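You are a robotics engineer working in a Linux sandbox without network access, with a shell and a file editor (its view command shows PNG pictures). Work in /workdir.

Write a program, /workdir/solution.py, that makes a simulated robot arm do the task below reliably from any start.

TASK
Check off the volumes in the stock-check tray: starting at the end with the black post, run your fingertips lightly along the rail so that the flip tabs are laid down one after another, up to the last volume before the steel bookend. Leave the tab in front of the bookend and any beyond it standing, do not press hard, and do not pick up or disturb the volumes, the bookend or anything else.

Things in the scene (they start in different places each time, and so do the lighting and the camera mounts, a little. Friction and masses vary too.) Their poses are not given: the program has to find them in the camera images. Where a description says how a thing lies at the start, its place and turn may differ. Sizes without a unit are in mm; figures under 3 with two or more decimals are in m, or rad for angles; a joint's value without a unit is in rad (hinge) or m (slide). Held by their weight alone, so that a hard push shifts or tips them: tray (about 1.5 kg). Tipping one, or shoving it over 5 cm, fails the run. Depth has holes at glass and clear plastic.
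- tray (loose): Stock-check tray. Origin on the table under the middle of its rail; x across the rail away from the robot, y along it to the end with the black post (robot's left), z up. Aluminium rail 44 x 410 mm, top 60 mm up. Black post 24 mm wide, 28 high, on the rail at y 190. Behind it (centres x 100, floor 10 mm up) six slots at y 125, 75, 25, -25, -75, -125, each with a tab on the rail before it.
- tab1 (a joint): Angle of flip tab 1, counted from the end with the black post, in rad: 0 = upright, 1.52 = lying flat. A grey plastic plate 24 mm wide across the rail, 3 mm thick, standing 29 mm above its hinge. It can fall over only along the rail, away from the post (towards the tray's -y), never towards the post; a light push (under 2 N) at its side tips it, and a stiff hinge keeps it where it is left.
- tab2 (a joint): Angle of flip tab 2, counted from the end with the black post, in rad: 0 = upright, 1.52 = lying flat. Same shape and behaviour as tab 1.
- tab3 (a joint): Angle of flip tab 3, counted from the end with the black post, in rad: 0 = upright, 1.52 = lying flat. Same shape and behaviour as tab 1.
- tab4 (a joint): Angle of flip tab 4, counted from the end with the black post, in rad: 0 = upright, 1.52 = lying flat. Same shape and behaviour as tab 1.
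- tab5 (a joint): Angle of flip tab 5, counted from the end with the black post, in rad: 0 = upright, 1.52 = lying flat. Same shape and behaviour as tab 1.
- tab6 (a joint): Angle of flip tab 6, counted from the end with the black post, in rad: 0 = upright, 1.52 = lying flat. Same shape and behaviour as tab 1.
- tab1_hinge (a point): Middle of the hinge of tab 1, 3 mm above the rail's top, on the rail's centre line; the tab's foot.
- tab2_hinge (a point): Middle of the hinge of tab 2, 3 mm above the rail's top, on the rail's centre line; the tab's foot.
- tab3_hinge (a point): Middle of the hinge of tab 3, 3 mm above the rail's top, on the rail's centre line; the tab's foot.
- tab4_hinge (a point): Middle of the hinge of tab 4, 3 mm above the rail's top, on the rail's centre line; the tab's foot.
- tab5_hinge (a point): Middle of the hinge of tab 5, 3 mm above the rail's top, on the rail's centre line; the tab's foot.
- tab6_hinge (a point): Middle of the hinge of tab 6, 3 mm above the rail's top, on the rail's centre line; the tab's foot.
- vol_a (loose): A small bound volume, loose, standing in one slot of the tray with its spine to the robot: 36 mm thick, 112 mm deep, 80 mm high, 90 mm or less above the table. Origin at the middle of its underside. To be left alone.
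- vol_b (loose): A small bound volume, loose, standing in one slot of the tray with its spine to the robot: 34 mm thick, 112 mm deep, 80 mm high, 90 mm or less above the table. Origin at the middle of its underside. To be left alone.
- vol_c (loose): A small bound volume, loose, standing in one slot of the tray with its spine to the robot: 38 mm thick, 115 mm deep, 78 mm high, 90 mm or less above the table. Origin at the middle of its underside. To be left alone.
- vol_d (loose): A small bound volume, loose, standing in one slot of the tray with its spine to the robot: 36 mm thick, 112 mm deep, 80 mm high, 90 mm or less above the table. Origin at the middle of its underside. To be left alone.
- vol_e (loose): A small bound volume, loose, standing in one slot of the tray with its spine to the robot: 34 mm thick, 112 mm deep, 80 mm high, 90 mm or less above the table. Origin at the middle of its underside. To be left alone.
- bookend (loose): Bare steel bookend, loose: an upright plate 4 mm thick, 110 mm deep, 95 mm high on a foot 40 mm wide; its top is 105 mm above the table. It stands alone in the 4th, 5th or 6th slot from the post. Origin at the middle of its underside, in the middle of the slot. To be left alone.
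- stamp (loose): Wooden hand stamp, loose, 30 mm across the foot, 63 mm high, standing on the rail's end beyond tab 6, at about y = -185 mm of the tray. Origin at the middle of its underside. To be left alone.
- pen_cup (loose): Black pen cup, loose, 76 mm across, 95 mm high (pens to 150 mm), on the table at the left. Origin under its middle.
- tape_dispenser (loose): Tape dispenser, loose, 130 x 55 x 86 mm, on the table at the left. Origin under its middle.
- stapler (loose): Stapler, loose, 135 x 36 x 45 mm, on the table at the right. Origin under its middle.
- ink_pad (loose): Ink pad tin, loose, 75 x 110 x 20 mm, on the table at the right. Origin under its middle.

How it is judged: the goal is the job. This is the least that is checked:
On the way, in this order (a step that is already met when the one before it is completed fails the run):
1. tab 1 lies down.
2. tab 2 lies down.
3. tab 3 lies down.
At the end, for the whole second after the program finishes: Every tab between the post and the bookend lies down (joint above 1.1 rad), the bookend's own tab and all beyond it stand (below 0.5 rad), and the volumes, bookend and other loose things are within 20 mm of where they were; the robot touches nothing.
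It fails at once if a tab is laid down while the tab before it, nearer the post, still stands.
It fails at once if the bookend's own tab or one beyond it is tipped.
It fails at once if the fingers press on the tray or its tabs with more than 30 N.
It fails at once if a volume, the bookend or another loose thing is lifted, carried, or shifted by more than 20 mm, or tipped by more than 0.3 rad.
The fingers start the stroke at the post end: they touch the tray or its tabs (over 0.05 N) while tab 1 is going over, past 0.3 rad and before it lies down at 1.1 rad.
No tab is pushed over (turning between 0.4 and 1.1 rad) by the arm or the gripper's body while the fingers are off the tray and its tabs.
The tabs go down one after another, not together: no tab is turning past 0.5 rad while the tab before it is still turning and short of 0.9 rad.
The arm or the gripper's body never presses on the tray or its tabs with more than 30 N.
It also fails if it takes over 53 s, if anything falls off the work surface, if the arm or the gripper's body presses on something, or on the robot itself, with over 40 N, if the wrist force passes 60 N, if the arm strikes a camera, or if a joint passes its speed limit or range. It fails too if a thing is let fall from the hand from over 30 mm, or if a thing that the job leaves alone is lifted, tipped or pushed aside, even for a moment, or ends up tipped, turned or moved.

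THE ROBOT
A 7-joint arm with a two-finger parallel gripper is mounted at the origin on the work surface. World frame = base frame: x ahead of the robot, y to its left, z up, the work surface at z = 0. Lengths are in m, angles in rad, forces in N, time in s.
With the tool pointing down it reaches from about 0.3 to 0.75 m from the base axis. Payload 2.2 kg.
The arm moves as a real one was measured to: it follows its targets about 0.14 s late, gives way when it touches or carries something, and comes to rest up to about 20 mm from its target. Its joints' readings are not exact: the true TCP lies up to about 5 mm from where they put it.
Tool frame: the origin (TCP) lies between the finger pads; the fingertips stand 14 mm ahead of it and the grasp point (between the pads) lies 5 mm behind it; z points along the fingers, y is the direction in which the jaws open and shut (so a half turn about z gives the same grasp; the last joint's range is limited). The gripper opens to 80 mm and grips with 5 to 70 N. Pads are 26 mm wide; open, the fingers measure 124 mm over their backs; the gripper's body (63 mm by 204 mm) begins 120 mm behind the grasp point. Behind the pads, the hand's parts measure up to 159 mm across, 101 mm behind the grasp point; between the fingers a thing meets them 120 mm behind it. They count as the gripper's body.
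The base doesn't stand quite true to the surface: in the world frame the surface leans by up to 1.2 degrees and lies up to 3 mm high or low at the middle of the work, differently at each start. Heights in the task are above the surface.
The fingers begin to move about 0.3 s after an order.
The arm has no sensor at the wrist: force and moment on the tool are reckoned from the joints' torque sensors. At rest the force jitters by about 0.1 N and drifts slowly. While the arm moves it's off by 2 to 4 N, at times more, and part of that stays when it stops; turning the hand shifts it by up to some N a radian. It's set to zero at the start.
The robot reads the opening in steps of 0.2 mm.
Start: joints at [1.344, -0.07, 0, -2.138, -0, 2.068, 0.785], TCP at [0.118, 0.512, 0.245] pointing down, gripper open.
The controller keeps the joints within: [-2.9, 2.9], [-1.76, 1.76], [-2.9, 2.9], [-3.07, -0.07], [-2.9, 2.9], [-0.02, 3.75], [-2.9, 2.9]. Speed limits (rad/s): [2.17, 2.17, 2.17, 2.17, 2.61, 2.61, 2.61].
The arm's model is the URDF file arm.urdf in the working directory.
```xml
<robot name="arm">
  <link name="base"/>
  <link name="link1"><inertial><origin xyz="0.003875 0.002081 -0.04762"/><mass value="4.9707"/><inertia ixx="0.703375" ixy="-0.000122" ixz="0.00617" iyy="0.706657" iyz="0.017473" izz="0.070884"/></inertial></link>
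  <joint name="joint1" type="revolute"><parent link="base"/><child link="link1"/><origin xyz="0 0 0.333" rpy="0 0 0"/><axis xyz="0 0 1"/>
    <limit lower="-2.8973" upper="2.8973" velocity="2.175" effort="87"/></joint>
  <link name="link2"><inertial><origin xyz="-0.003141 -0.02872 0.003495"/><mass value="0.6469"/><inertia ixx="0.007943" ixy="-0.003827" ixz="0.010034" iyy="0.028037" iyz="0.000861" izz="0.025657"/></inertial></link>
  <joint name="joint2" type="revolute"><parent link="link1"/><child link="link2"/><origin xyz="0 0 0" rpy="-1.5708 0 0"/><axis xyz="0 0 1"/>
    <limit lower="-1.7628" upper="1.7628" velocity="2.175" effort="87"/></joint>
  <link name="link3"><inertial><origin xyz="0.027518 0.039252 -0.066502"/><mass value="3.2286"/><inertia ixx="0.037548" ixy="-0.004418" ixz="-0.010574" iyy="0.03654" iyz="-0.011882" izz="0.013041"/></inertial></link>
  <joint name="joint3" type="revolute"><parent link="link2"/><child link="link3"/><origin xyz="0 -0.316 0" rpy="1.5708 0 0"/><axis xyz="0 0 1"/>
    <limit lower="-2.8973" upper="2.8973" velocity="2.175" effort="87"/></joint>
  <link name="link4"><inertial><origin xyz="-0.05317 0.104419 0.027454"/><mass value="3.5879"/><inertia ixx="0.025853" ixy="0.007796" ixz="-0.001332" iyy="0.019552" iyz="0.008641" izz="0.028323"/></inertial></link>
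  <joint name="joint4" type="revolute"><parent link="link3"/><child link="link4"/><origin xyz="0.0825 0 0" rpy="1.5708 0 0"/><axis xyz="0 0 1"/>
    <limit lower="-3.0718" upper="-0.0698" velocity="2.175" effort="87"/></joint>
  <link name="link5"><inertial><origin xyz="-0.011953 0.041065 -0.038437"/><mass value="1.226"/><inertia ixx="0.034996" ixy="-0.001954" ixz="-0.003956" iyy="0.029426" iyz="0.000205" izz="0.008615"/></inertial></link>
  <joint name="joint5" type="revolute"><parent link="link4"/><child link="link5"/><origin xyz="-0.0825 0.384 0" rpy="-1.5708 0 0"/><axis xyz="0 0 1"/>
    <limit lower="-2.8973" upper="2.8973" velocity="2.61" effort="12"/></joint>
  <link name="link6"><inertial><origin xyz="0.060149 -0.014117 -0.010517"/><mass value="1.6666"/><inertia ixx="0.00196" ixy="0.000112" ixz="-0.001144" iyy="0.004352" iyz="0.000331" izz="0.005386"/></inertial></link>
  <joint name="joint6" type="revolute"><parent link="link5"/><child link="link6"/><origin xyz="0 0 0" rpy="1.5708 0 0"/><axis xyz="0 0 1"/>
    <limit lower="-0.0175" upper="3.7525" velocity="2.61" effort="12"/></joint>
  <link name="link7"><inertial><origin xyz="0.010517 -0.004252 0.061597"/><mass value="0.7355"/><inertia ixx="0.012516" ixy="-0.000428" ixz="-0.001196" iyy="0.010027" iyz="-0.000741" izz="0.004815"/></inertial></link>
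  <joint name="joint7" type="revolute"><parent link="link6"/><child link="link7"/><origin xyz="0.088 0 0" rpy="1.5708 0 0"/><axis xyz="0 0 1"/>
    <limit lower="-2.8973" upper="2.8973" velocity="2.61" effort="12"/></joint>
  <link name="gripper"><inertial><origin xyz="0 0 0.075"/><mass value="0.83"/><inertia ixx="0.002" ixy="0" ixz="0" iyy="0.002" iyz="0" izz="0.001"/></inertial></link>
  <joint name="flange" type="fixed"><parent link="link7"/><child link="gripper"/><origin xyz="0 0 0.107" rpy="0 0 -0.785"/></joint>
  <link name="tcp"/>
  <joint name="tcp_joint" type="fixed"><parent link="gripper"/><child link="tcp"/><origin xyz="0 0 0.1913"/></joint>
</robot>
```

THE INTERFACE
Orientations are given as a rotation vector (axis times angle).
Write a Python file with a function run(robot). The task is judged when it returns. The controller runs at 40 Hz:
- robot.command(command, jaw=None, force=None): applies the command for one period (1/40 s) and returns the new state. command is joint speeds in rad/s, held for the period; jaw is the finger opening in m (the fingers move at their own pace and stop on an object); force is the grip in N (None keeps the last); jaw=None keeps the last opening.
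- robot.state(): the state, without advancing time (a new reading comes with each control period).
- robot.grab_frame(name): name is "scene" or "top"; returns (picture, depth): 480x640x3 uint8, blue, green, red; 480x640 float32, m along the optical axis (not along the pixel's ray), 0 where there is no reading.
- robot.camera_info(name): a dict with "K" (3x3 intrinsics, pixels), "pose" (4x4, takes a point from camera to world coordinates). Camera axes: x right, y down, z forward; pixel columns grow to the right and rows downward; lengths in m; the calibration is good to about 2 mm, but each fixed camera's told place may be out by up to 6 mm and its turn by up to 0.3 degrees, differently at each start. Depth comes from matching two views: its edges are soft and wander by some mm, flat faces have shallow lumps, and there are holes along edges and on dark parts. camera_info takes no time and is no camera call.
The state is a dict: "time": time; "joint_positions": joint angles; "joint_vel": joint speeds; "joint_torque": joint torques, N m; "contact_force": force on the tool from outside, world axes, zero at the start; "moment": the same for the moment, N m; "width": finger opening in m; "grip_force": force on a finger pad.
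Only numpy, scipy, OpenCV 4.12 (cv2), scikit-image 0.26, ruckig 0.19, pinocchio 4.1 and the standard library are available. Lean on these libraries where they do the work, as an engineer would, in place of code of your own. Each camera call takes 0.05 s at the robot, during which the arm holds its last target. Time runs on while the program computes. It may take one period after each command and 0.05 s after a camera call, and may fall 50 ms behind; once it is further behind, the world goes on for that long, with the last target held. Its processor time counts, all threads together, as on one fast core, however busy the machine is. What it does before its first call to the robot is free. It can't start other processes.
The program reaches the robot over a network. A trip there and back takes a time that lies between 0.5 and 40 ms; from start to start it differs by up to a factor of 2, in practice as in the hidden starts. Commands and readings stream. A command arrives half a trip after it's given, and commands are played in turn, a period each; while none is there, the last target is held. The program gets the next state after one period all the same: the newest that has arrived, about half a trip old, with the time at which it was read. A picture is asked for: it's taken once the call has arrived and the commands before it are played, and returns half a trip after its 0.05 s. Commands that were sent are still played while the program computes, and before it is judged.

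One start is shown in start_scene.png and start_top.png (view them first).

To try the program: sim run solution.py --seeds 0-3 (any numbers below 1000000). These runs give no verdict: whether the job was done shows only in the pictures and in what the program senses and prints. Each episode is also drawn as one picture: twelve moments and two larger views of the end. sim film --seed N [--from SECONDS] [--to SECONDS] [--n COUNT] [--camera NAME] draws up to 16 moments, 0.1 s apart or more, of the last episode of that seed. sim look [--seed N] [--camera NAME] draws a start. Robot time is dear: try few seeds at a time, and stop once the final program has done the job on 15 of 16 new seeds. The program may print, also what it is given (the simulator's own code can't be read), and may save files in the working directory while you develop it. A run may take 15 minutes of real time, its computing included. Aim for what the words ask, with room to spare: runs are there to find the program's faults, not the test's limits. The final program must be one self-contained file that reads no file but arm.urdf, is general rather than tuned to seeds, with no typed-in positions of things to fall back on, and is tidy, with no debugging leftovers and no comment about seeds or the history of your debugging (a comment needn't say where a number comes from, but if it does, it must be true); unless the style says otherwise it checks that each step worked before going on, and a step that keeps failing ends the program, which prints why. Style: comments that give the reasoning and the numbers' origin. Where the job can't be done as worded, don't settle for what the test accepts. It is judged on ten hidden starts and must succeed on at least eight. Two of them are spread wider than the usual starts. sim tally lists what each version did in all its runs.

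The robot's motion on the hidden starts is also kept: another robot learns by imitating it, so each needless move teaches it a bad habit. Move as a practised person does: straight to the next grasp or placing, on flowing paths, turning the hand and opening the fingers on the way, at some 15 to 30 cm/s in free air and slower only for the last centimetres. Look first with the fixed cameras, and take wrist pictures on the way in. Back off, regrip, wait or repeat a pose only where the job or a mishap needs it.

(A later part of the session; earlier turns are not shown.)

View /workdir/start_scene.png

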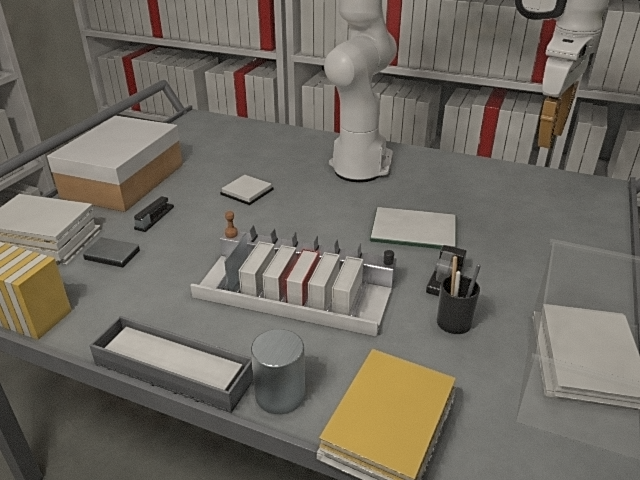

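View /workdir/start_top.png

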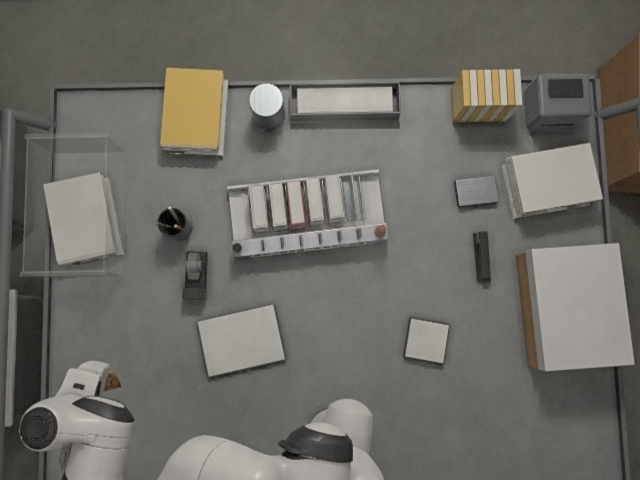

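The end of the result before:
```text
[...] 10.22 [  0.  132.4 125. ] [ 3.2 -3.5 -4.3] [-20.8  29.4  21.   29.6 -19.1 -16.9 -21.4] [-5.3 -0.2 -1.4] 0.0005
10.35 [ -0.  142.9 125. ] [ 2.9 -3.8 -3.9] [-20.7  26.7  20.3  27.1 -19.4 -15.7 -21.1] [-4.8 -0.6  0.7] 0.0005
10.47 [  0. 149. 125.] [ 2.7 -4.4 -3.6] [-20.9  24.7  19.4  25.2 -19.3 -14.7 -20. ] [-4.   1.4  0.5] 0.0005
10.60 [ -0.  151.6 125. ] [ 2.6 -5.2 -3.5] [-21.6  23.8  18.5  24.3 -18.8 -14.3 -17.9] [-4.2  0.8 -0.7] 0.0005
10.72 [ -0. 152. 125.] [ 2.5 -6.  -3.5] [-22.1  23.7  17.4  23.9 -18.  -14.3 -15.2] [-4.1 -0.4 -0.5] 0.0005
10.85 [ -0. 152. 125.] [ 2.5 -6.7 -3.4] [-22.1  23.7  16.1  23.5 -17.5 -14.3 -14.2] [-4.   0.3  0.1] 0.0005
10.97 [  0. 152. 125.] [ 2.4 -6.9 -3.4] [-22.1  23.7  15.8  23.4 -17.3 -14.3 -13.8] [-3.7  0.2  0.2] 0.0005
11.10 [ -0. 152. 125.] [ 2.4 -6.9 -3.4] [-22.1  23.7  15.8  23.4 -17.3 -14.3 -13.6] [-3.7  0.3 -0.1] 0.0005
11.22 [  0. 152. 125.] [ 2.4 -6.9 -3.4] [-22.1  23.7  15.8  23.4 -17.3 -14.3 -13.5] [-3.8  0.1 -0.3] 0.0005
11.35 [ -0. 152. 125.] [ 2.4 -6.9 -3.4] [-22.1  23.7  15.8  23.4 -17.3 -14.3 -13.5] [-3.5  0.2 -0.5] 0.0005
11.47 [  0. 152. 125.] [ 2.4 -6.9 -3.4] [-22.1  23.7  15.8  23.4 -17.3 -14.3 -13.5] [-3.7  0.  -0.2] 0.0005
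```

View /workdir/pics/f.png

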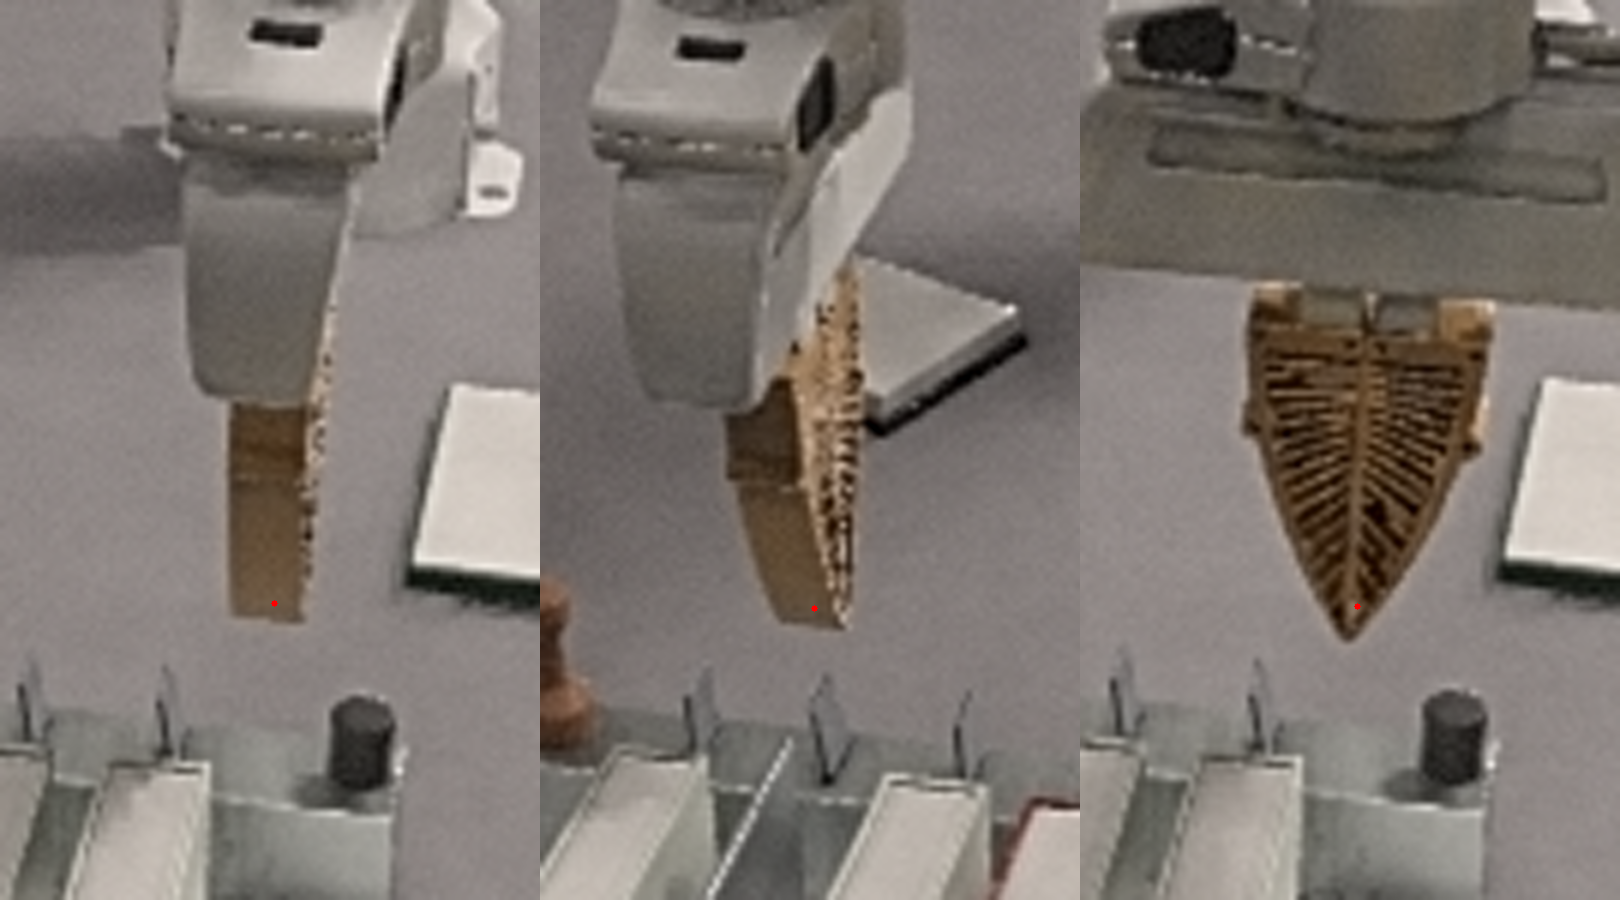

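```bash
cd /workdir; cat > solution.py <<'E'
"""Lay down the stock-check tray's flip tabs, from the black post up to the bookend.

1. The fixed cameras give the table, the tray's pose and the bookend's slot.
2. The hand comes down between the post and tab 1. A picture of the fingers on the
   way in cancels most of the camera's and the joints' errors.
3. A light touch on the rail gives its height, which vision gives too roughly.
4. One stroke, just above the hinges, lays the tabs down and stops short of the
   bookend's tab. The hand lifts off and the scene camera checks the result.

Units are m, rad, N and s. "Tray coordinates" are those of the task description.
"""
from collections import deque

import cv2
import numpy as np
import pinocchio as pin
import ruckig
from scipy.optimize import least_squares
from scipy.special import expit

# The tray, from the task description.
RAIL_TOP, RAIL_HALF_WIDTH, RAIL_HALF_LENGTH = 0.060, 0.022, 0.205
POST_Y, POST_RADIUS, POST_HEIGHT = 0.190, 0.012, 0.028
SLOT_X, SLOT_FLOOR = 0.100, 0.010
SLOT_Y = 0.125 - 0.050 * np.arange(6)  # also where the tabs are hinged
VOLUME_TOP, VOLUME_HALF_WIDTH, VOLUME_HALF_DEPTH = 0.090, 0.018, 0.056
HINGE_Z, TAB_LENGTH, TAB_HALF_WIDTH = RAIL_TOP + 0.003, 0.029, 0.012
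POST_MIDDLE = np.array([0.0, POST_Y, RAIL_TOP + POST_HEIGHT / 2])

# The robot, from its description.
PERIOD = 1 / 40
LAG_STEPS = 6  # the arm follows 0.14 s late
TIP_AHEAD = 0.014  # fingertips ahead of the TCP
FINGER_HALF_WIDTH = 0.013

JAW = 0.010
HAND_IN_TRAY = np.array([[0.0, 1, 0], [1, 0, 0], [0, 0, -1]])
ENTRY_Y = (POST_Y - POST_RADIUS + SLOT_Y[0]) / 2
SKIM = 0.009
RUN_OUT = 0.029
HOVER = 0.060
TOUCH_FORCE = 2.5
JAM_FORCE = 15.0

SEARCH_AREA = np.array([[0.20, 0.90], [-0.50, 0.50]])
CELL = 0.005


class Failure(Exception):
    """A step did not work; the message says why."""


def place(frame, points):
    """Points given in a 4x4 frame, expressed in that frame's parent."""
    return np.asarray(points) @ frame[:3, :3].T + frame[:3, 3]


def unit(vector):
    return vector / np.linalg.norm(vector)


class View:
    """What one fixed camera sees, averaged over some frames to calm the noise."""

    def __init__(self, robot, name, count=1):
        info = robot.camera_info(name)
        self.K, self.pose = np.asarray(info["K"]), np.asarray(info["pose"])
        self.eye = self.pose[:3, 3]
        pictures, depths = map(np.array, zip(*(robot.grab_frame(name) for _ in range(count))))
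        self.picture = pictures.mean(0, dtype=np.float32)
        self.depth = depths.sum(0) / np.maximum((depths > 0).sum(0, dtype=np.float32), 1)

    def rays(self, pixels):
        """World directions through pixels, of length 1 along the optical axis."""
        back = self.pose[:3, :3] @ np.linalg.inv(self.K)
        return pixels @ back[:, :2].T + back[:, 2]

    def project(self, points):
        seen = (points - self.eye) @ self.pose[:3, :3] @ self.K.T
        return seen[..., :2] / seen[..., 2:]

    def cloud(self, stride):
        """World points inside the search area, from every stride-th pixel."""
        v, u = stride * np.array(np.nonzero(self.depth[::stride, ::stride]))
        points = self.eye + self.rays(np.c_[u, v]) * self.depth[v, u, None]
        inside = (points[:, :2] > SEARCH_AREA[:, 0]) & (points[:, :2] < SEARCH_AREA[:, 1])
        return points[inside.all(1)]

    def match_outline(self, feature, anchor, solid, continuation=None):
        zoom, half, reach = 3, 22, 14
        centre = self.project(anchor)

        def silhouette(points):
            corners = np.round((self.project(points) - centre + half) * zoom).astype(np.int32)
            blank = np.zeros((2 * half * zoom + 1,) * 2, np.uint8)
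            return cv2.fillConvexPoly(blank, cv2.convexHull(corners), 1)

        inside = silhouette(solid)
        disc = cv2.getStructuringElement(cv2.MORPH_ELLIPSE, (4 * zoom + 1,) * 2)
        rim = cv2.dilate(inside, disc) > (inside if continuation is None else inside | silhouette(continuation))
        kernel = (inside / inside.sum() - rim / rim.sum()).astype(np.float32)
        to_picture = np.c_[np.eye(2) / zoom, centre - half - reach]
        patch = cv2.warpAffine(self.picture, to_picture, (2 * (half + reach) * zoom + 1,) * 2,
                               flags=cv2.INTER_LINEAR | cv2.WARP_INVERSE_MAP,
                               borderMode=cv2.BORDER_REPLICATE)
        _, contrast, _, best = cv2.minMaxLoc(cv2.matchTemplate(feature(patch), kernel, cv2.TM_CCORR))
        return unit(self.rays(centre + np.array(best) / zoom - reach)), contrast


def darkness(patch):
    value = patch.max(2)
    return -np.log(np.clip(value, 10, np.median(value)))


def orangeness(patch):
    blue, red = patch[..., 0], patch[..., 2]
    share = (red - blue) / (red + blue + 1)
    return np.clip((share - np.median(share)) / 0.2, 0, 1)


def fit_table(view):
    points = view.cloud(3)
    points = points[np.abs(points[:, 2]) < 0.04]
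    basis, z = np.c_[points[:, :2], np.ones(len(points))], points[:, 2]
    plane = np.array([0, 0, np.median(z)])
    for band in (0.020, 0.012, 0.008, 0.007, 0.007, 0.007):
        on = np.abs(z - basis @ plane) < band
        plane = np.linalg.lstsq(basis[on], z[on], rcond=None)[0]
    return plane


def to_tray(xy, pose):
    c, s = np.cos(pose[2]), np.sin(pose[2])
    return np.moveaxis((xy - pose[:2]) @ np.array([[c, -s], [s, c]]), -1, 0)


def over_tray(x, y):
    return (np.abs(x - 0.06) < 0.115) & (np.abs(y) < RAIL_HALF_LENGTH + 0.03)


def tray_heights(x, y, filled):
    def within(offset, half):
        return expit((half - np.abs(offset)) / 0.004)

    length = within(y, RAIL_HALF_LENGTH)
    volumes = within(y[..., None] - SLOT_Y, VOLUME_HALF_WIDTH) @ filled
    slots = SLOT_FLOOR * length + (VOLUME_TOP - SLOT_FLOOR) * volumes
    return RAIL_TOP * within(x, RAIL_HALF_WIDTH) * length + within(x - SLOT_X, VOLUME_HALF_DEPTH) * slots


def tray_templates():
    axis = np.arange(-60, 61) * CELL
    xy = np.stack(np.meshgrid(axis, axis, indexing="ij"), -1)
    filled = np.array([3, 3, 3, 2, 2, 2]) / 3
    templates = []
    for yaw in np.radians(np.arange(-60, 61, 5)):
        x, y = to_tray(xy, np.array([0, 0, yaw]))
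        mask = over_tray(x, y)
        templates.append((yaw, np.float32(mask), np.float32(mask * tray_heights(x, y, filled))))
    return templates


def fit_tray(view, table, templates):
    points = view.cloud(1)
    xy = points[:, :2]
    heights = np.minimum(points[:, 2] - xy @ table[:2] - table[2], 0.12)
    shape = np.round(np.diff(SEARCH_AREA)[:, 0] / CELL).astype(int)
    cells = np.ravel_multi_index(((xy - SEARCH_AREA[:, 0]) / CELL).astype(int).T, shape, mode="clip")
    counts = np.bincount(cells, minlength=shape.prod())
    grid = np.float32(np.bincount(cells, heights, shape.prod()) / np.maximum(counts, 1)).reshape(shape)

    def correlate(image, kernel):
        return cv2.filter2D(image, -1, kernel, borderType=cv2.BORDER_CONSTANT)

    candidates = []
    for yaw, mask, model in templates:
        misfit = correlate(grid ** 2, mask) - 2 * correlate(grid, model) + np.sum(model ** 2)
        cell = np.unravel_index(misfit.argmin(), shape)
        candidates.append((misfit[cell] / mask.sum(), *(SEARCH_AREA[:, 0] + np.add(cell, 0.5) * CELL), yaw))
    pose = np.array(min(candidates)[1:])

    near = np.flatnonzero(over_tray(*to_tray(xy, pose)))[::3]
    xy, heights = xy[near], heights[near]
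    fit = least_squares(lambda a: tray_heights(*to_tray(xy, a[:3]), a[3:]) - heights,
                        np.r_[pose, np.full(6, 0.8)], loss="soft_l1", f_scale=0.01,
                        x_scale="jac", ftol=1e-4, max_nfev=15)
    pose, filled = fit.x[:3], fit.x[3:]
    misfit = np.sqrt(np.mean(fit.fun ** 2))
    if misfit > 0.020:
        raise Failure(f"nothing in the top view is shaped like the tray (misfit {misfit * 1e3:.0f} mm)")
    bookend = 3 + int(filled[3:].argmin())
    if np.delete(filled, bookend).min() - filled[bookend] < 0.2:
        raise Failure(f"cannot tell the bookend's slot (slots filled {filled.round(2)})")
    return pose, bookend


def tray_frame(pose, table):
    z = unit(np.r_[-table[:2], 1.0])
    y = unit(np.cross(z, [np.cos(pose[2]), np.sin(pose[2]), 0]))
    frame = np.eye(4)
    frame[:3] = np.c_[np.cross(y, z), y, z, np.r_[pose[:2], pose[:2] @ table[:2] + table[2]]]
    return frame


def align_on_post(view, frame):
    turn = np.linspace(0, 2 * np.pi, 24, endpoint=False)
    post = [POST_MIDDLE + [POST_RADIUS * np.cos(a), POST_RADIUS * np.sin(a), z]
            for a in turn for z in (-POST_HEIGHT / 2, POST_HEIGHT / 2)]
    expected, up = place(frame, POST_MIDDLE), frame[:3, 2]
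    ray, contrast = view.match_outline(darkness, expected, place(frame, post))
    if contrast < 0.15:
        raise Failure("the black post is not where the tray's shape puts it")
    aligned = frame.copy()
    aligned[:3, 3] += view.eye + ray * ((expected - view.eye) @ up) / (ray @ up) - expected
    return aligned


def survey(robot, templates):
    top, scene = View(robot, "top", 2), View(robot, "scene", 2)
    top_table, scene_table = fit_table(top), fit_table(scene)
    pose, bookend = fit_tray(top, top_table, templates)
    by_top = align_on_post(top, tray_frame(pose, top_table))
    by_scene = align_on_post(scene, tray_frame(pose, scene_table))
    tray = tray_frame(pose, (top_table + scene_table) / 2)
    tray[:3, 3] += (place(by_top, POST_MIDDLE) + place(by_scene, POST_MIDDLE)) / 2 - place(tray, POST_MIDDLE)
    return tray, by_scene, scene, bookend


def sight_fingers(robot, arm, tray, by_scene):
    before = arm.tip_frame()
    view = View(robot, "scene")
    arm.state = robot.state()
    tip = arm.tip_frame()
    tip[:3, 3] = (tip[:3, 3] + before[:3, 3]) / 2

    def wedge(length):
        return place(tip, [[sx * FINGER_HALF_WIDTH, sy * (JAW / 2 + 0.002 + 0.5 * back), -back]
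                           for sx in (-1, 1) for sy in (-1, 1) for back in (0, length)])

    at = tip[:3, 3]
    ray, contrast = view.match_outline(orangeness, at, wedge(0.02), wedge(0.05))
    if contrast < 0.4:
        raise Failure("the scene camera does not see the fingers where the joints put them")
    error = view.eye + ray * np.linalg.norm(at - view.eye) - at
    shift = place(by_scene, POST_MIDDLE) - error - place(tray, POST_MIDDLE)
    return shift - ray * (shift @ ray)


class Arm:
    GAIN = 3.0

    def __init__(self, robot, model):
        self.robot, self.model, self.data = robot, model, model.createData()
        self.tip_id = model.getFrameId("tip")
        self.state = robot.state()
        self.target = np.array(self.state["joint_positions"])
        start = self.tip_frame()
        self.goal, self.turn = start[:3, 3], start[:3, :3]
        self.past_goals = deque([self.goal] * LAG_STEPS, maxlen=LAG_STEPS)
        self.trim = np.zeros(3)
        self.forces = deque([self.state["contact_force"]], maxlen=12)

    def tip_frame(self, joints=None):
        joints = self.state["joint_positions"] if joints is None else joints
        pin.framesForwardKinematics(self.model, self.data, np.asarray(joints))
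        return self.data.oMf[self.tip_id].homogeneous.copy()

    def tip(self):
        return self.tip_frame()[:3, 3]

    def force(self, samples=2):
        return np.mean(list(self.forces)[-samples:], axis=0)

    def step(self, goal, turn=None):
        self.goal, self.turn = goal, self.turn if turn is None else turn
        error = self.past_goals[0] - self.tip()
        self.trim = np.clip(self.trim + self.GAIN * PERIOD * error, -0.025, 0.025)
        self.past_goals.append(goal)
        joints = self.target
        for _ in range(2):
            now = self.tip_frame(joints)
            twist = np.r_[goal + self.trim - now[:3, 3], pin.log3(self.turn @ now[:3, :3].T)]
            jacobian = pin.computeFrameJacobian(self.model, self.data, joints, self.tip_id, pin.LOCAL_WORLD_ALIGNED)
            joints = joints + jacobian.T @ np.linalg.solve(jacobian @ jacobian.T + 1e-4 * np.eye(6), twist)
        joints = np.clip(joints, self.model.lowerPositionLimit + 0.05, self.model.upperPositionLimit - 0.05)
        speeds = (joints - self.target) / PERIOD
        speeds /= max(1.0, np.max(np.abs(speeds) / (0.7 * self.model.velocityLimit)))
        self.state = self.robot.command(speeds, jaw=JAW)
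        self.target = self.target + speeds * PERIOD
        self.forces.append(self.state["contact_force"])


def load_model():
    model = pin.buildModelFromUrdf("arm.urdf")
    tcp = model.frames[model.getFrameId("tcp")]
    ahead = pin.SE3(np.eye(3), np.array([0, 0, TIP_AHEAD]))
    model.addFrame(pin.Frame("tip", tcp.parentJoint, tcp.placement * ahead, pin.OP_FRAME))
    return model


def travel(length, speed, end_speed=0.0):
    request, profile = ruckig.InputParameter(1), ruckig.Trajectory(1)
    request.current_position, request.target_position = [0.0], [length]
    request.target_velocity = [end_speed]
    request.max_velocity, request.max_acceleration, request.max_jerk = [speed], [0.5], [3.0]
    ruckig.Ruckig(1).calculate(request, profile)
    times = np.linspace(0, profile.duration, int(np.ceil(profile.duration / PERIOD)) + 1)[1:]
    return np.array([profile.at_time(t)[0][0] for t in times])


def smooth(share):
    share = np.clip(share, 0, 1)
    return share * share * (3 - 2 * share)


def approach(arm, tray):
    start, first_turn = arm.goal, arm.turn
    end = place(tray, [0, ENTRY_Y, RAIL_TOP + HOVER])
    above = np.r_[end[:2], max(start[2], end[2] + 0.05)]
    u = np.linspace(0, 1, 200)[:, None]
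    curve = ((1 - u) ** 3 * start + 3 * u * (1 - u) ** 2 * (start + above) / 2
             + 3 * u ** 2 * (1 - u) * above + u ** 3 * end)
    arc = np.r_[0, np.cumsum(np.linalg.norm(np.diff(curve, axis=0), axis=1))]
    rotation = pin.log3(tray[:3, :3] @ HAND_IN_TRAY @ first_turn.T)
    for s in travel(arc[-1], 0.28, 0.04):
        point = np.array([np.interp(s, arc, axis) for axis in curve.T])
        arm.step(point, pin.exp3(rotation * smooth(s / (0.9 * arc[-1]))) @ first_turn)


def touch_rail(arm, tray):
    to_local = np.linalg.inv(tray)
    start = place(to_local, arm.goal)
    entry = np.array([0, ENTRY_Y])
    z, elapsed, lifts = start[2], 0.0, []
    while z > RAIL_TOP - 0.025:
        elapsed += PERIOD
        z -= PERIOD * np.interp(z - RAIL_TOP, [0.008, 0.025], [0.025, 0.05])
        arm.step(place(tray, np.r_[start[:2] + (entry - start[:2]) * smooth(elapsed / 0.3), z]))
        lifts.append(arm.force()[2])
        if len(lifts) > 10 and lifts[-1] - np.median(lifts[:-4]) > TOUCH_FORCE:
            return place(to_local, arm.tip())[2] - RAIL_TOP
    raise Failure("the fingers did not meet the rail")


def stroke(arm, tray, bookend):
    to_local = np.linalg.inv(tray)
    skim = RAIL_TOP + SKIM
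    start = place(to_local, arm.tip())
    arm.trim += arm.goal - arm.tip()
    arm.past_goals.extend([arm.tip()] * LAG_STEPS)
    for i in range(1, 60):
        arm.step(place(tray, [0, ENTRY_Y, start[2] + (skim - start[2]) * smooth(i / 6)]))
        if place(to_local, arm.tip())[2] > skim - 0.004:
            break
    else:
        raise Failure("the fingers did not come off the rail")
    end_y = SLOT_Y[bookend - 1] - RUN_OUT + FINGER_HALF_WIDTH
    rest = arm.force()
    for s in travel(ENTRY_Y - end_y, 0.06):
        arm.step(place(tray, [0, ENTRY_Y - s, skim]))
        if np.linalg.norm(arm.force() - rest) > JAM_FORCE:
            raise Failure("the fingers are caught")
    for _ in range(20):
        if place(to_local, arm.tip())[1] < end_y + 0.004:
            break
        arm.step(arm.goal)


def lift_off(arm, up):
    start = arm.goal
    for s in travel(0.08, 0.18):
        arm.step(start + s * up)
    for _ in range(LAG_STEPS):
        arm.step(arm.goal)


def run(robot):
    cv2.setNumThreads(1)
    model, templates = load_model(), tray_templates()
    try:
        tray, by_scene, before, bookend = survey(robot, templates)
        arm = Arm(robot, model)
        approach(arm, tray)
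        shift = sight_fingers(robot, arm, tray, by_scene)
        tray[:3, 3] += shift
        height = touch_rail(arm, tray)
        print("bookend", bookend + 1, "shift", (shift * 1e3).round(1), "touch", round(height * 1e3, 1))
        tray[:3, 3] += height * tray[:3, 2]
        stroke(arm, tray, bookend)
        lift_off(arm, tray[:3, 2])
        after = View(robot, "scene", 2)
    except Failure as failure:
        print("Stopped:", failure)
E
cat > dbg_tail.py <<'E'

import pickle, time as _t
_run=run; _LOG={'cmd':[],'pics':[],'mo':[]}
_mo=View.match_outline
def _mo2(self,*a,**k):
    r=_mo(self,*a,**k); _LOG['mo'].append((r,a[1:])); print('contrast %.2f'%r[1],end='; '); return r
View.match_outline=_mo2
_sv=survey
def survey(*a):
    r=_sv(*a); _LOG['tray']=r[0]; _LOG['by_scene']=r[1]; _LOG['bookend']=r[3]; return r
_step=Arm.step
def _step2(self,*a,**k):
    _step(self,*a,**k); _LOG['cmd'].append((self.state,self.goal.copy(),self.tip_frame(),self.trim.copy(),self.target.copy()))
Arm.step=_step2
class _P:
    def __init__(s,r): s.r=r
    def __getattr__(s,n): return getattr(s.r,n)
    def grab_frame(s,n):
        f=s.r.grab_frame(n); _LOG['pics'].append((n,s.r.state()['time'],f,s.r.camera_info(n))); return f
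def run(robot):
    _run(_P(robot))
    name='logs/%d.pkl'%_t.time_ns(); print(name)
    pickle.dump(_LOG,open(name,'wb'))
E
cat > plot.py <<'E'
import pickle,sys,glob,numpy as np,cv2
def plot(f):
    L=pickle.load(open(f,'rb')); Ti=np.linalg.inv(L['tray']); loc=lambda p:(np.array(p)@Ti[:3,:3].T+Ti[:3,3])*1e3
    c=L['cmd']; t=np.array([x[0]['time'] for x in c]); g=loc([x[1] for x in c]); m=loc([x[2][:3,3] for x in c]); F=np.array([x[0]['contact_force'] for x in c])@Ti[:3,:3].T
    tr=np.array([x[3] for x in c])@Ti[:3,:3].T*1e3
    t0=t[np.argmax(m[:,2]<150)]; W=800; ims=[]
    col=[(0,0,255),(0,150,0),(255,0,0),(0,0,0),(150,150,150)]
    for name,ys,lo,hi,st in (('z-60 tip/goal',[m[:,2]-60,g[:,2]-60],-10,40,5),('lead y',[m[:,1]-13,g[:,1]-13],-125,175,50),('x, trim xyz',[*tr.T,m[:,0]],-20,20,5),('F',F.T,-6,12,2)):
        im=np.full((220,W,3),255,np.uint8); Y=lambda y:(219-(y-lo)/(hi-lo)*219); X=lambda x:(x-t0)/(t[-1]-t0)*W
        for y in np.arange(lo,hi,st): cv2.line(im,(0,int(Y(y))),(W,int(Y(y))),(225,)*3); cv2.putText(im,str(y),(0,int(Y(y))),0,.35,(0,0,0))
        for x in np.arange(np.ceil(t0),t[-1]): cv2.line(im,(int(X(x)),0),(int(X(x)),220),(225,)*3); cv2.putText(im,str(int(x)),(int(X(x)),215),0,.35,(0,0,0))
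        for y,k in zip(ys,col): cv2.polylines(im,[np.c_[X(t),Y(y)].astype(np.int32)],False,k,1,cv2.LINE_AA)
        cv2.putText(im,name,(60,14),0,.45,(0,0,0)); im[-1]=0; ims.append(im)
    sc=[p for p in L['pics'] if p[0]=='scene']; K,C=np.array(sc[0][3]['K']),np.array(sc[0][3]['pose']); B=L['by_scene']
    q=K@(C[:3,:3].T@(B[:3,:3]@[0,0,.08]+B[:3,3]-C[:3,3])); o=(q[:2]/q[2]).astype(int)-[100,45]
    for p in (sc[0],sc[-1]): ims.append(cv2.resize(p[2][0][o[1]:o[1]+85,o[0]:o[0]+200],None,fx=4,fy=4,interpolation=cv2.INTER_CUBIC))
    return np.vstack(ims)
fs=sorted(glob.glob('logs/1*.pkl'))[-int(sys.argv[1]):]; print(fs)
cv2.imwrite('pics/plot.png',np.hstack([plot(f) for f in fs]))
E
cat solution.py dbg_tail.py > dbg.py; sim run dbg.py --seeds 0-1; python3 plot.py 2
```

View /workdir/pics/plot.png

```text
seed 0: ran (11.31 s, 0.2 s of it while the program computed)
  peaks (forces smoothed over 0.04 s; joint_speed as a share of its limit): {'wrist_N': 7.16, 'joint_speed': 0.29}
  printed:
    contrast 0.50; contrast 0.55; contrast 0.64; bookend 4 shift [ 2.5  3.4 -4.9] touch -0.1
    logs/1799219728213537805.pkl
seed 1: ran (11.83 s, 0.21 s of it while the program computed)
  peaks (forces smoothed over 0.04 s; joint_speed as a share of its limit): {'wrist_N': 5.84, 'joint_speed': 0.36}
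  printed:
    contrast 0.34; contrast 0.63; contrast 0.72; bookend 5 shift [ 0.1 -3.8  1.7] touch 2.6
    logs/1799219728480866176.pkl
seed 0 drawn, picture: /workdir/pics/film_11_0.png
seed 1 drawn, picture: /workdir/pics/film_11_1.png
2 run
['logs/1799219728213537805.pkl', 'logs/1799219728480866176.pkl']
```

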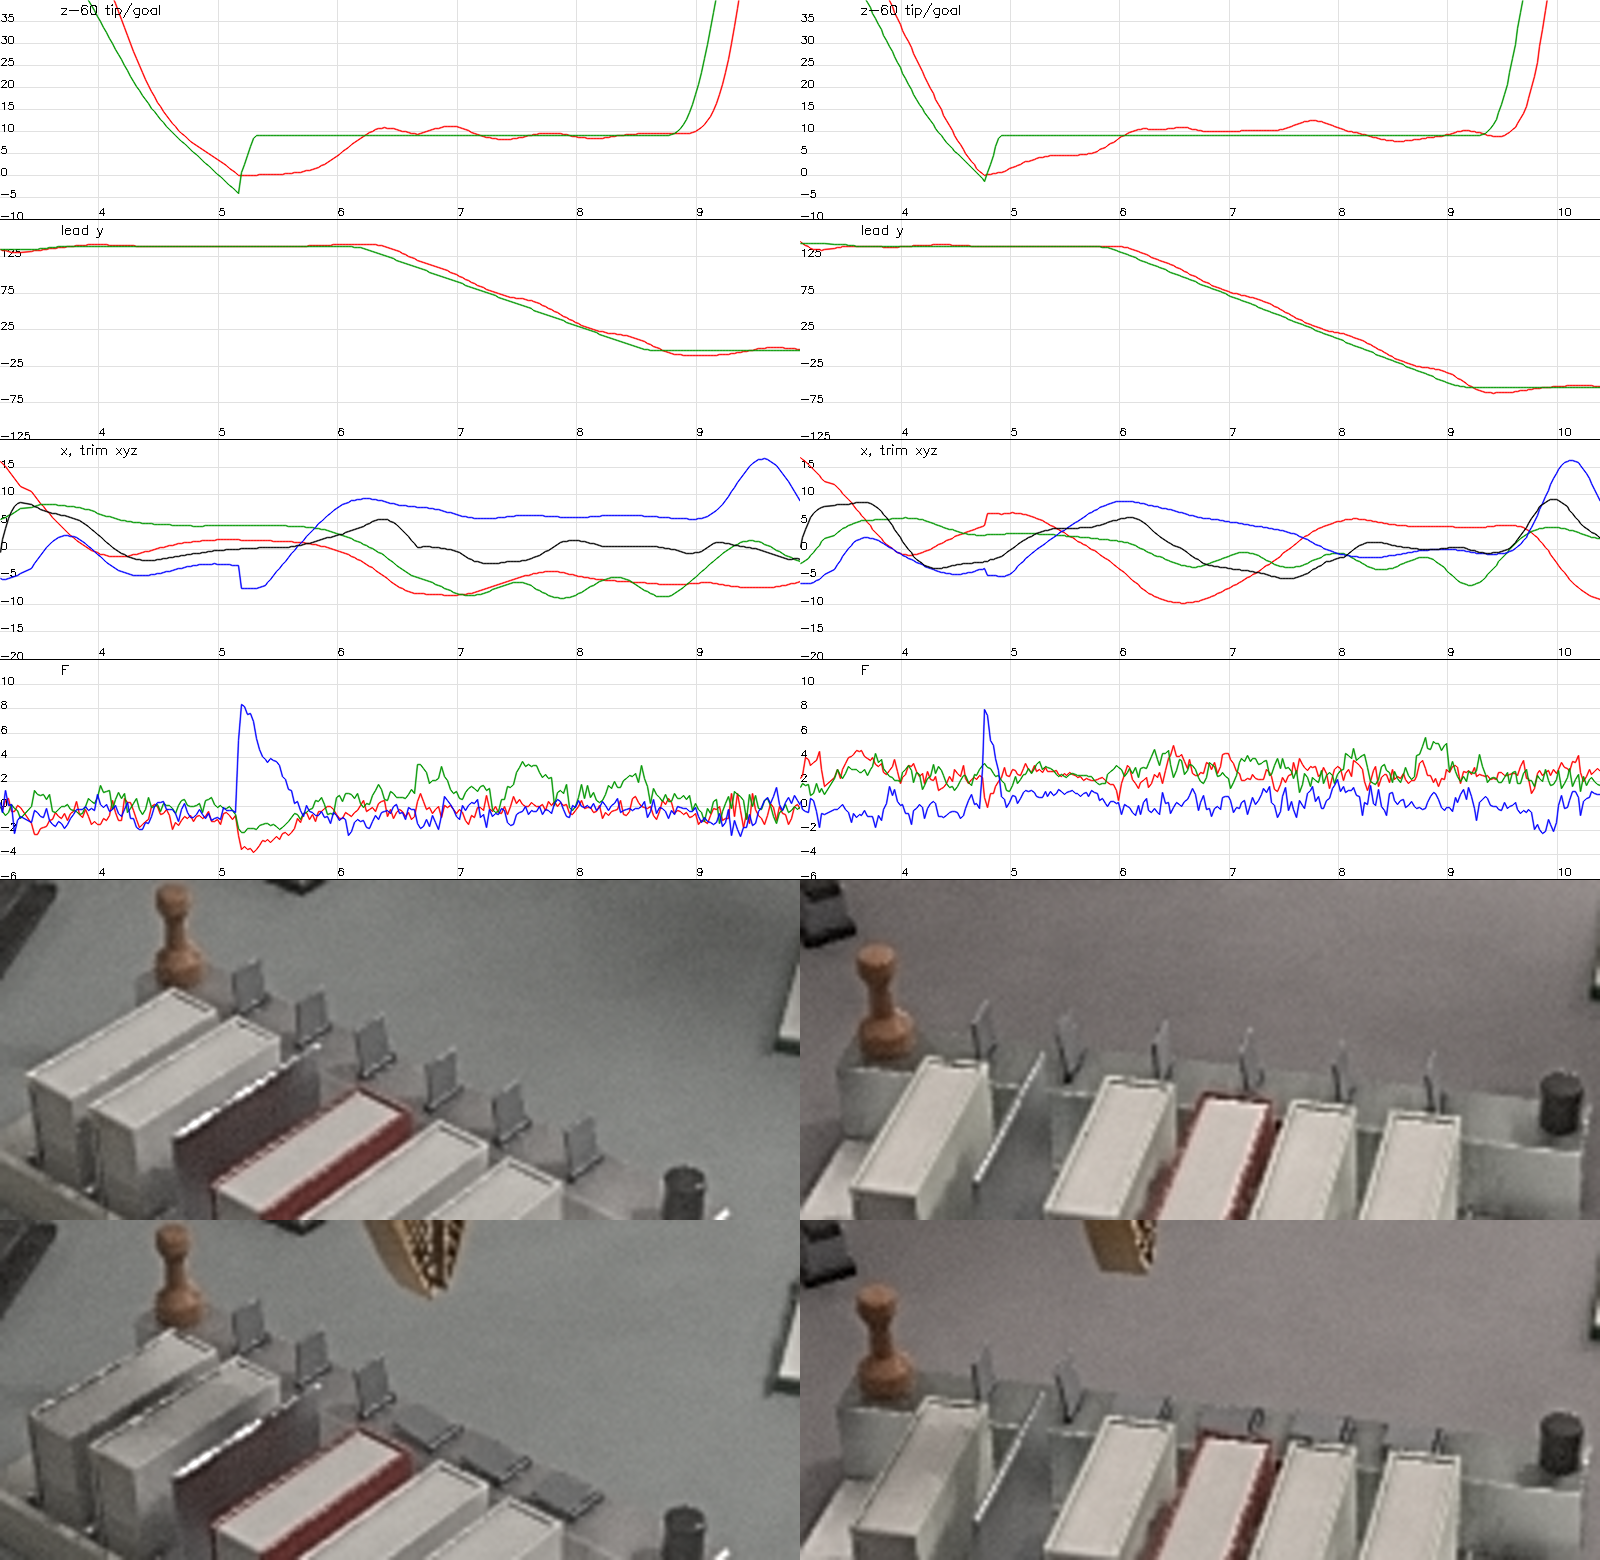

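View /workdir/pics/film_11_0.png

```bash
cd /workdir; cat > ident.py <<'E'
import pickle,glob,numpy as np
from scipy.optimize import least_squares
np.set_printoptions(precision=3,suppress=True,linewidth=160)
R=[]
for f in sorted(glob.glob('logs/1*.pkl')):
    c=pickle.load(open(f,'rb'))['cmd']; R.append((np.array([x[0]['time'] for x in c]),np.array([x[4] for x in c]),np.array([x[0]['joint_positions'] for x in c])))
l=pickle.load(open('logs/dry.pkl','rb'))[0]; R.append((np.array([x[0]['time'] for x in l]),np.array([x[1] for x in l]),np.array([x[0]['joint_positions'] for x in l])))
def sim(a,t,u):
    d,tau,dl,w=a; tt=np.arange(t[0],t[-1],.0125); uu=np.interp(tt-dl,t,u); q=u[0]; z=0; o=[]
    for x in uu:
        k=1+0*d
        dq=(x-q-z*d)*.0125/(tau+.0125)
        dq/=1+ (d/w)*(1-z*np.sign(dq))*.0125/(tau+.0125)
        z=np.clip(z+dq/w*(1-z*np.sign(dq)),-1,1); q+=dq; o.append(q)
    return np.interp(t,tt,o)
for t,U,Q in R:
    print()
    for j in range(7):
        f=least_squares(lambda a:sim(a,t,U[:,j])-Q[:,j],[.015,.1,.04,.005],bounds=([0,0,-.05,1e-4],[.1,.5,.2,.1]),x_scale=[.01,.1,.1,.003])
        print(j+1,'deadband,tau,delay,presliding',f.x,'rms mrad %.1f'%(1e3*f.fun.std()))
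E
python3 ident.py
```

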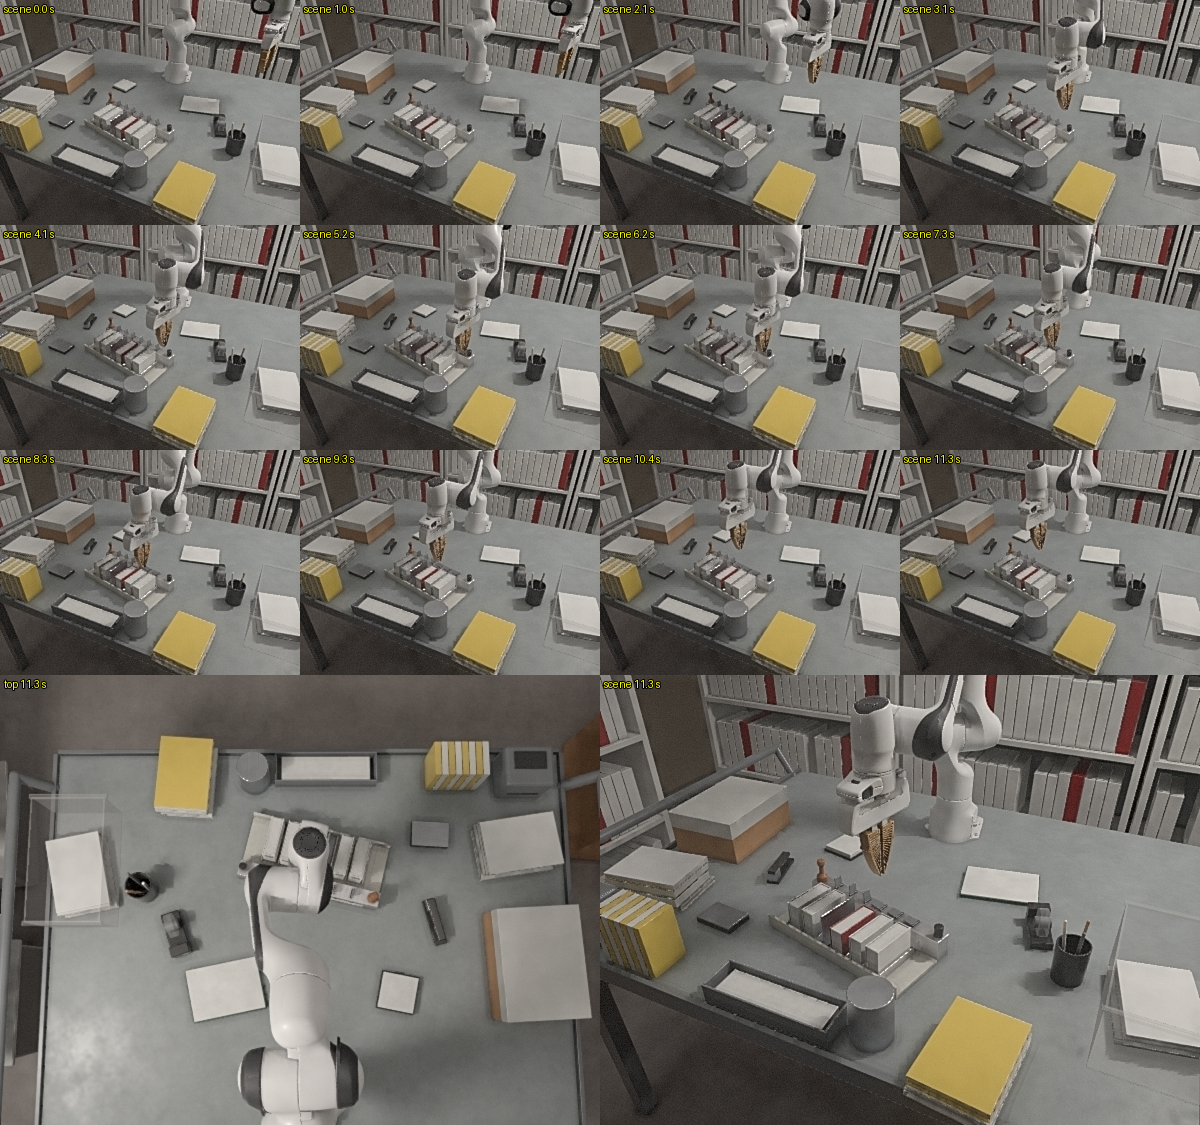

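```text

1 deadband,tau,delay,presliding [0.008 0.029 0.101 0.002] rms mrad 4.6
2 deadband,tau,delay,presliding [0.022 0.005 0.2   0.   ] rms mrad 8.1
3 deadband,tau,delay,presliding [0.006 0.028 0.089 0.006] rms mrad 4.7
4 deadband,tau,delay,presliding [0.029 0.016 0.2   0.051] rms mrad 5.9
5 deadband,tau,delay,presliding [0.025 0.046 0.104 0.002] rms mrad 3.4
6 deadband,tau,delay,presliding [0.008 0.122 0.065 0.003] rms mrad 7.3
7 deadband,tau,delay,presliding [0.016 0.08  0.06  0.   ] rms mrad 8.3

1 deadband,tau,delay,presliding [0.01  0.028 0.094 0.002] rms mrad 5.0
2 deadband,tau,delay,presliding [0.02  0.006 0.2   0.005] rms mrad 8.1
3 deadband,tau,delay,presliding [0.008 0.004 0.115 0.006] rms mrad 4.3
4 deadband,tau,delay,presliding [0.012 0.158 0.102 0.   ] rms mrad 10.8
5 deadband,tau,delay,presliding [0.026 0.043 0.104 0.002] rms mrad 2.8
6 deadband,tau,delay,presliding [0.016 0.    0.134 0.   ] rms mrad 6.9
7 deadband,tau,delay,presliding [0.022 0.096 0.041 0.   ] rms mrad 5.1

1 deadband,tau,delay,presliding [0.006 0.001 0.163 0.   ] rms mrad 5.2
2 deadband,tau,delay,presliding [0.021 0.12  0.086 0.002] rms mrad 5.8
3 deadband,tau,delay,presliding [0.009 0.003 0.125 0.044] rms mrad 8.2
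4 deadband,tau,delay,presliding [0.026 0.048 0.157 0.007] rms mrad 3.3
5 deadband,tau,delay,presliding [0.025 0.    0.158 0.021] rms mrad 3.3
6 deadband,tau,delay,presliding [0.014 0.    0.187 0.   ] rms mrad 7.8
7 deadband,tau,delay,presliding [0.023 0.072 0.069 0.005] rms mrad 4.4
```

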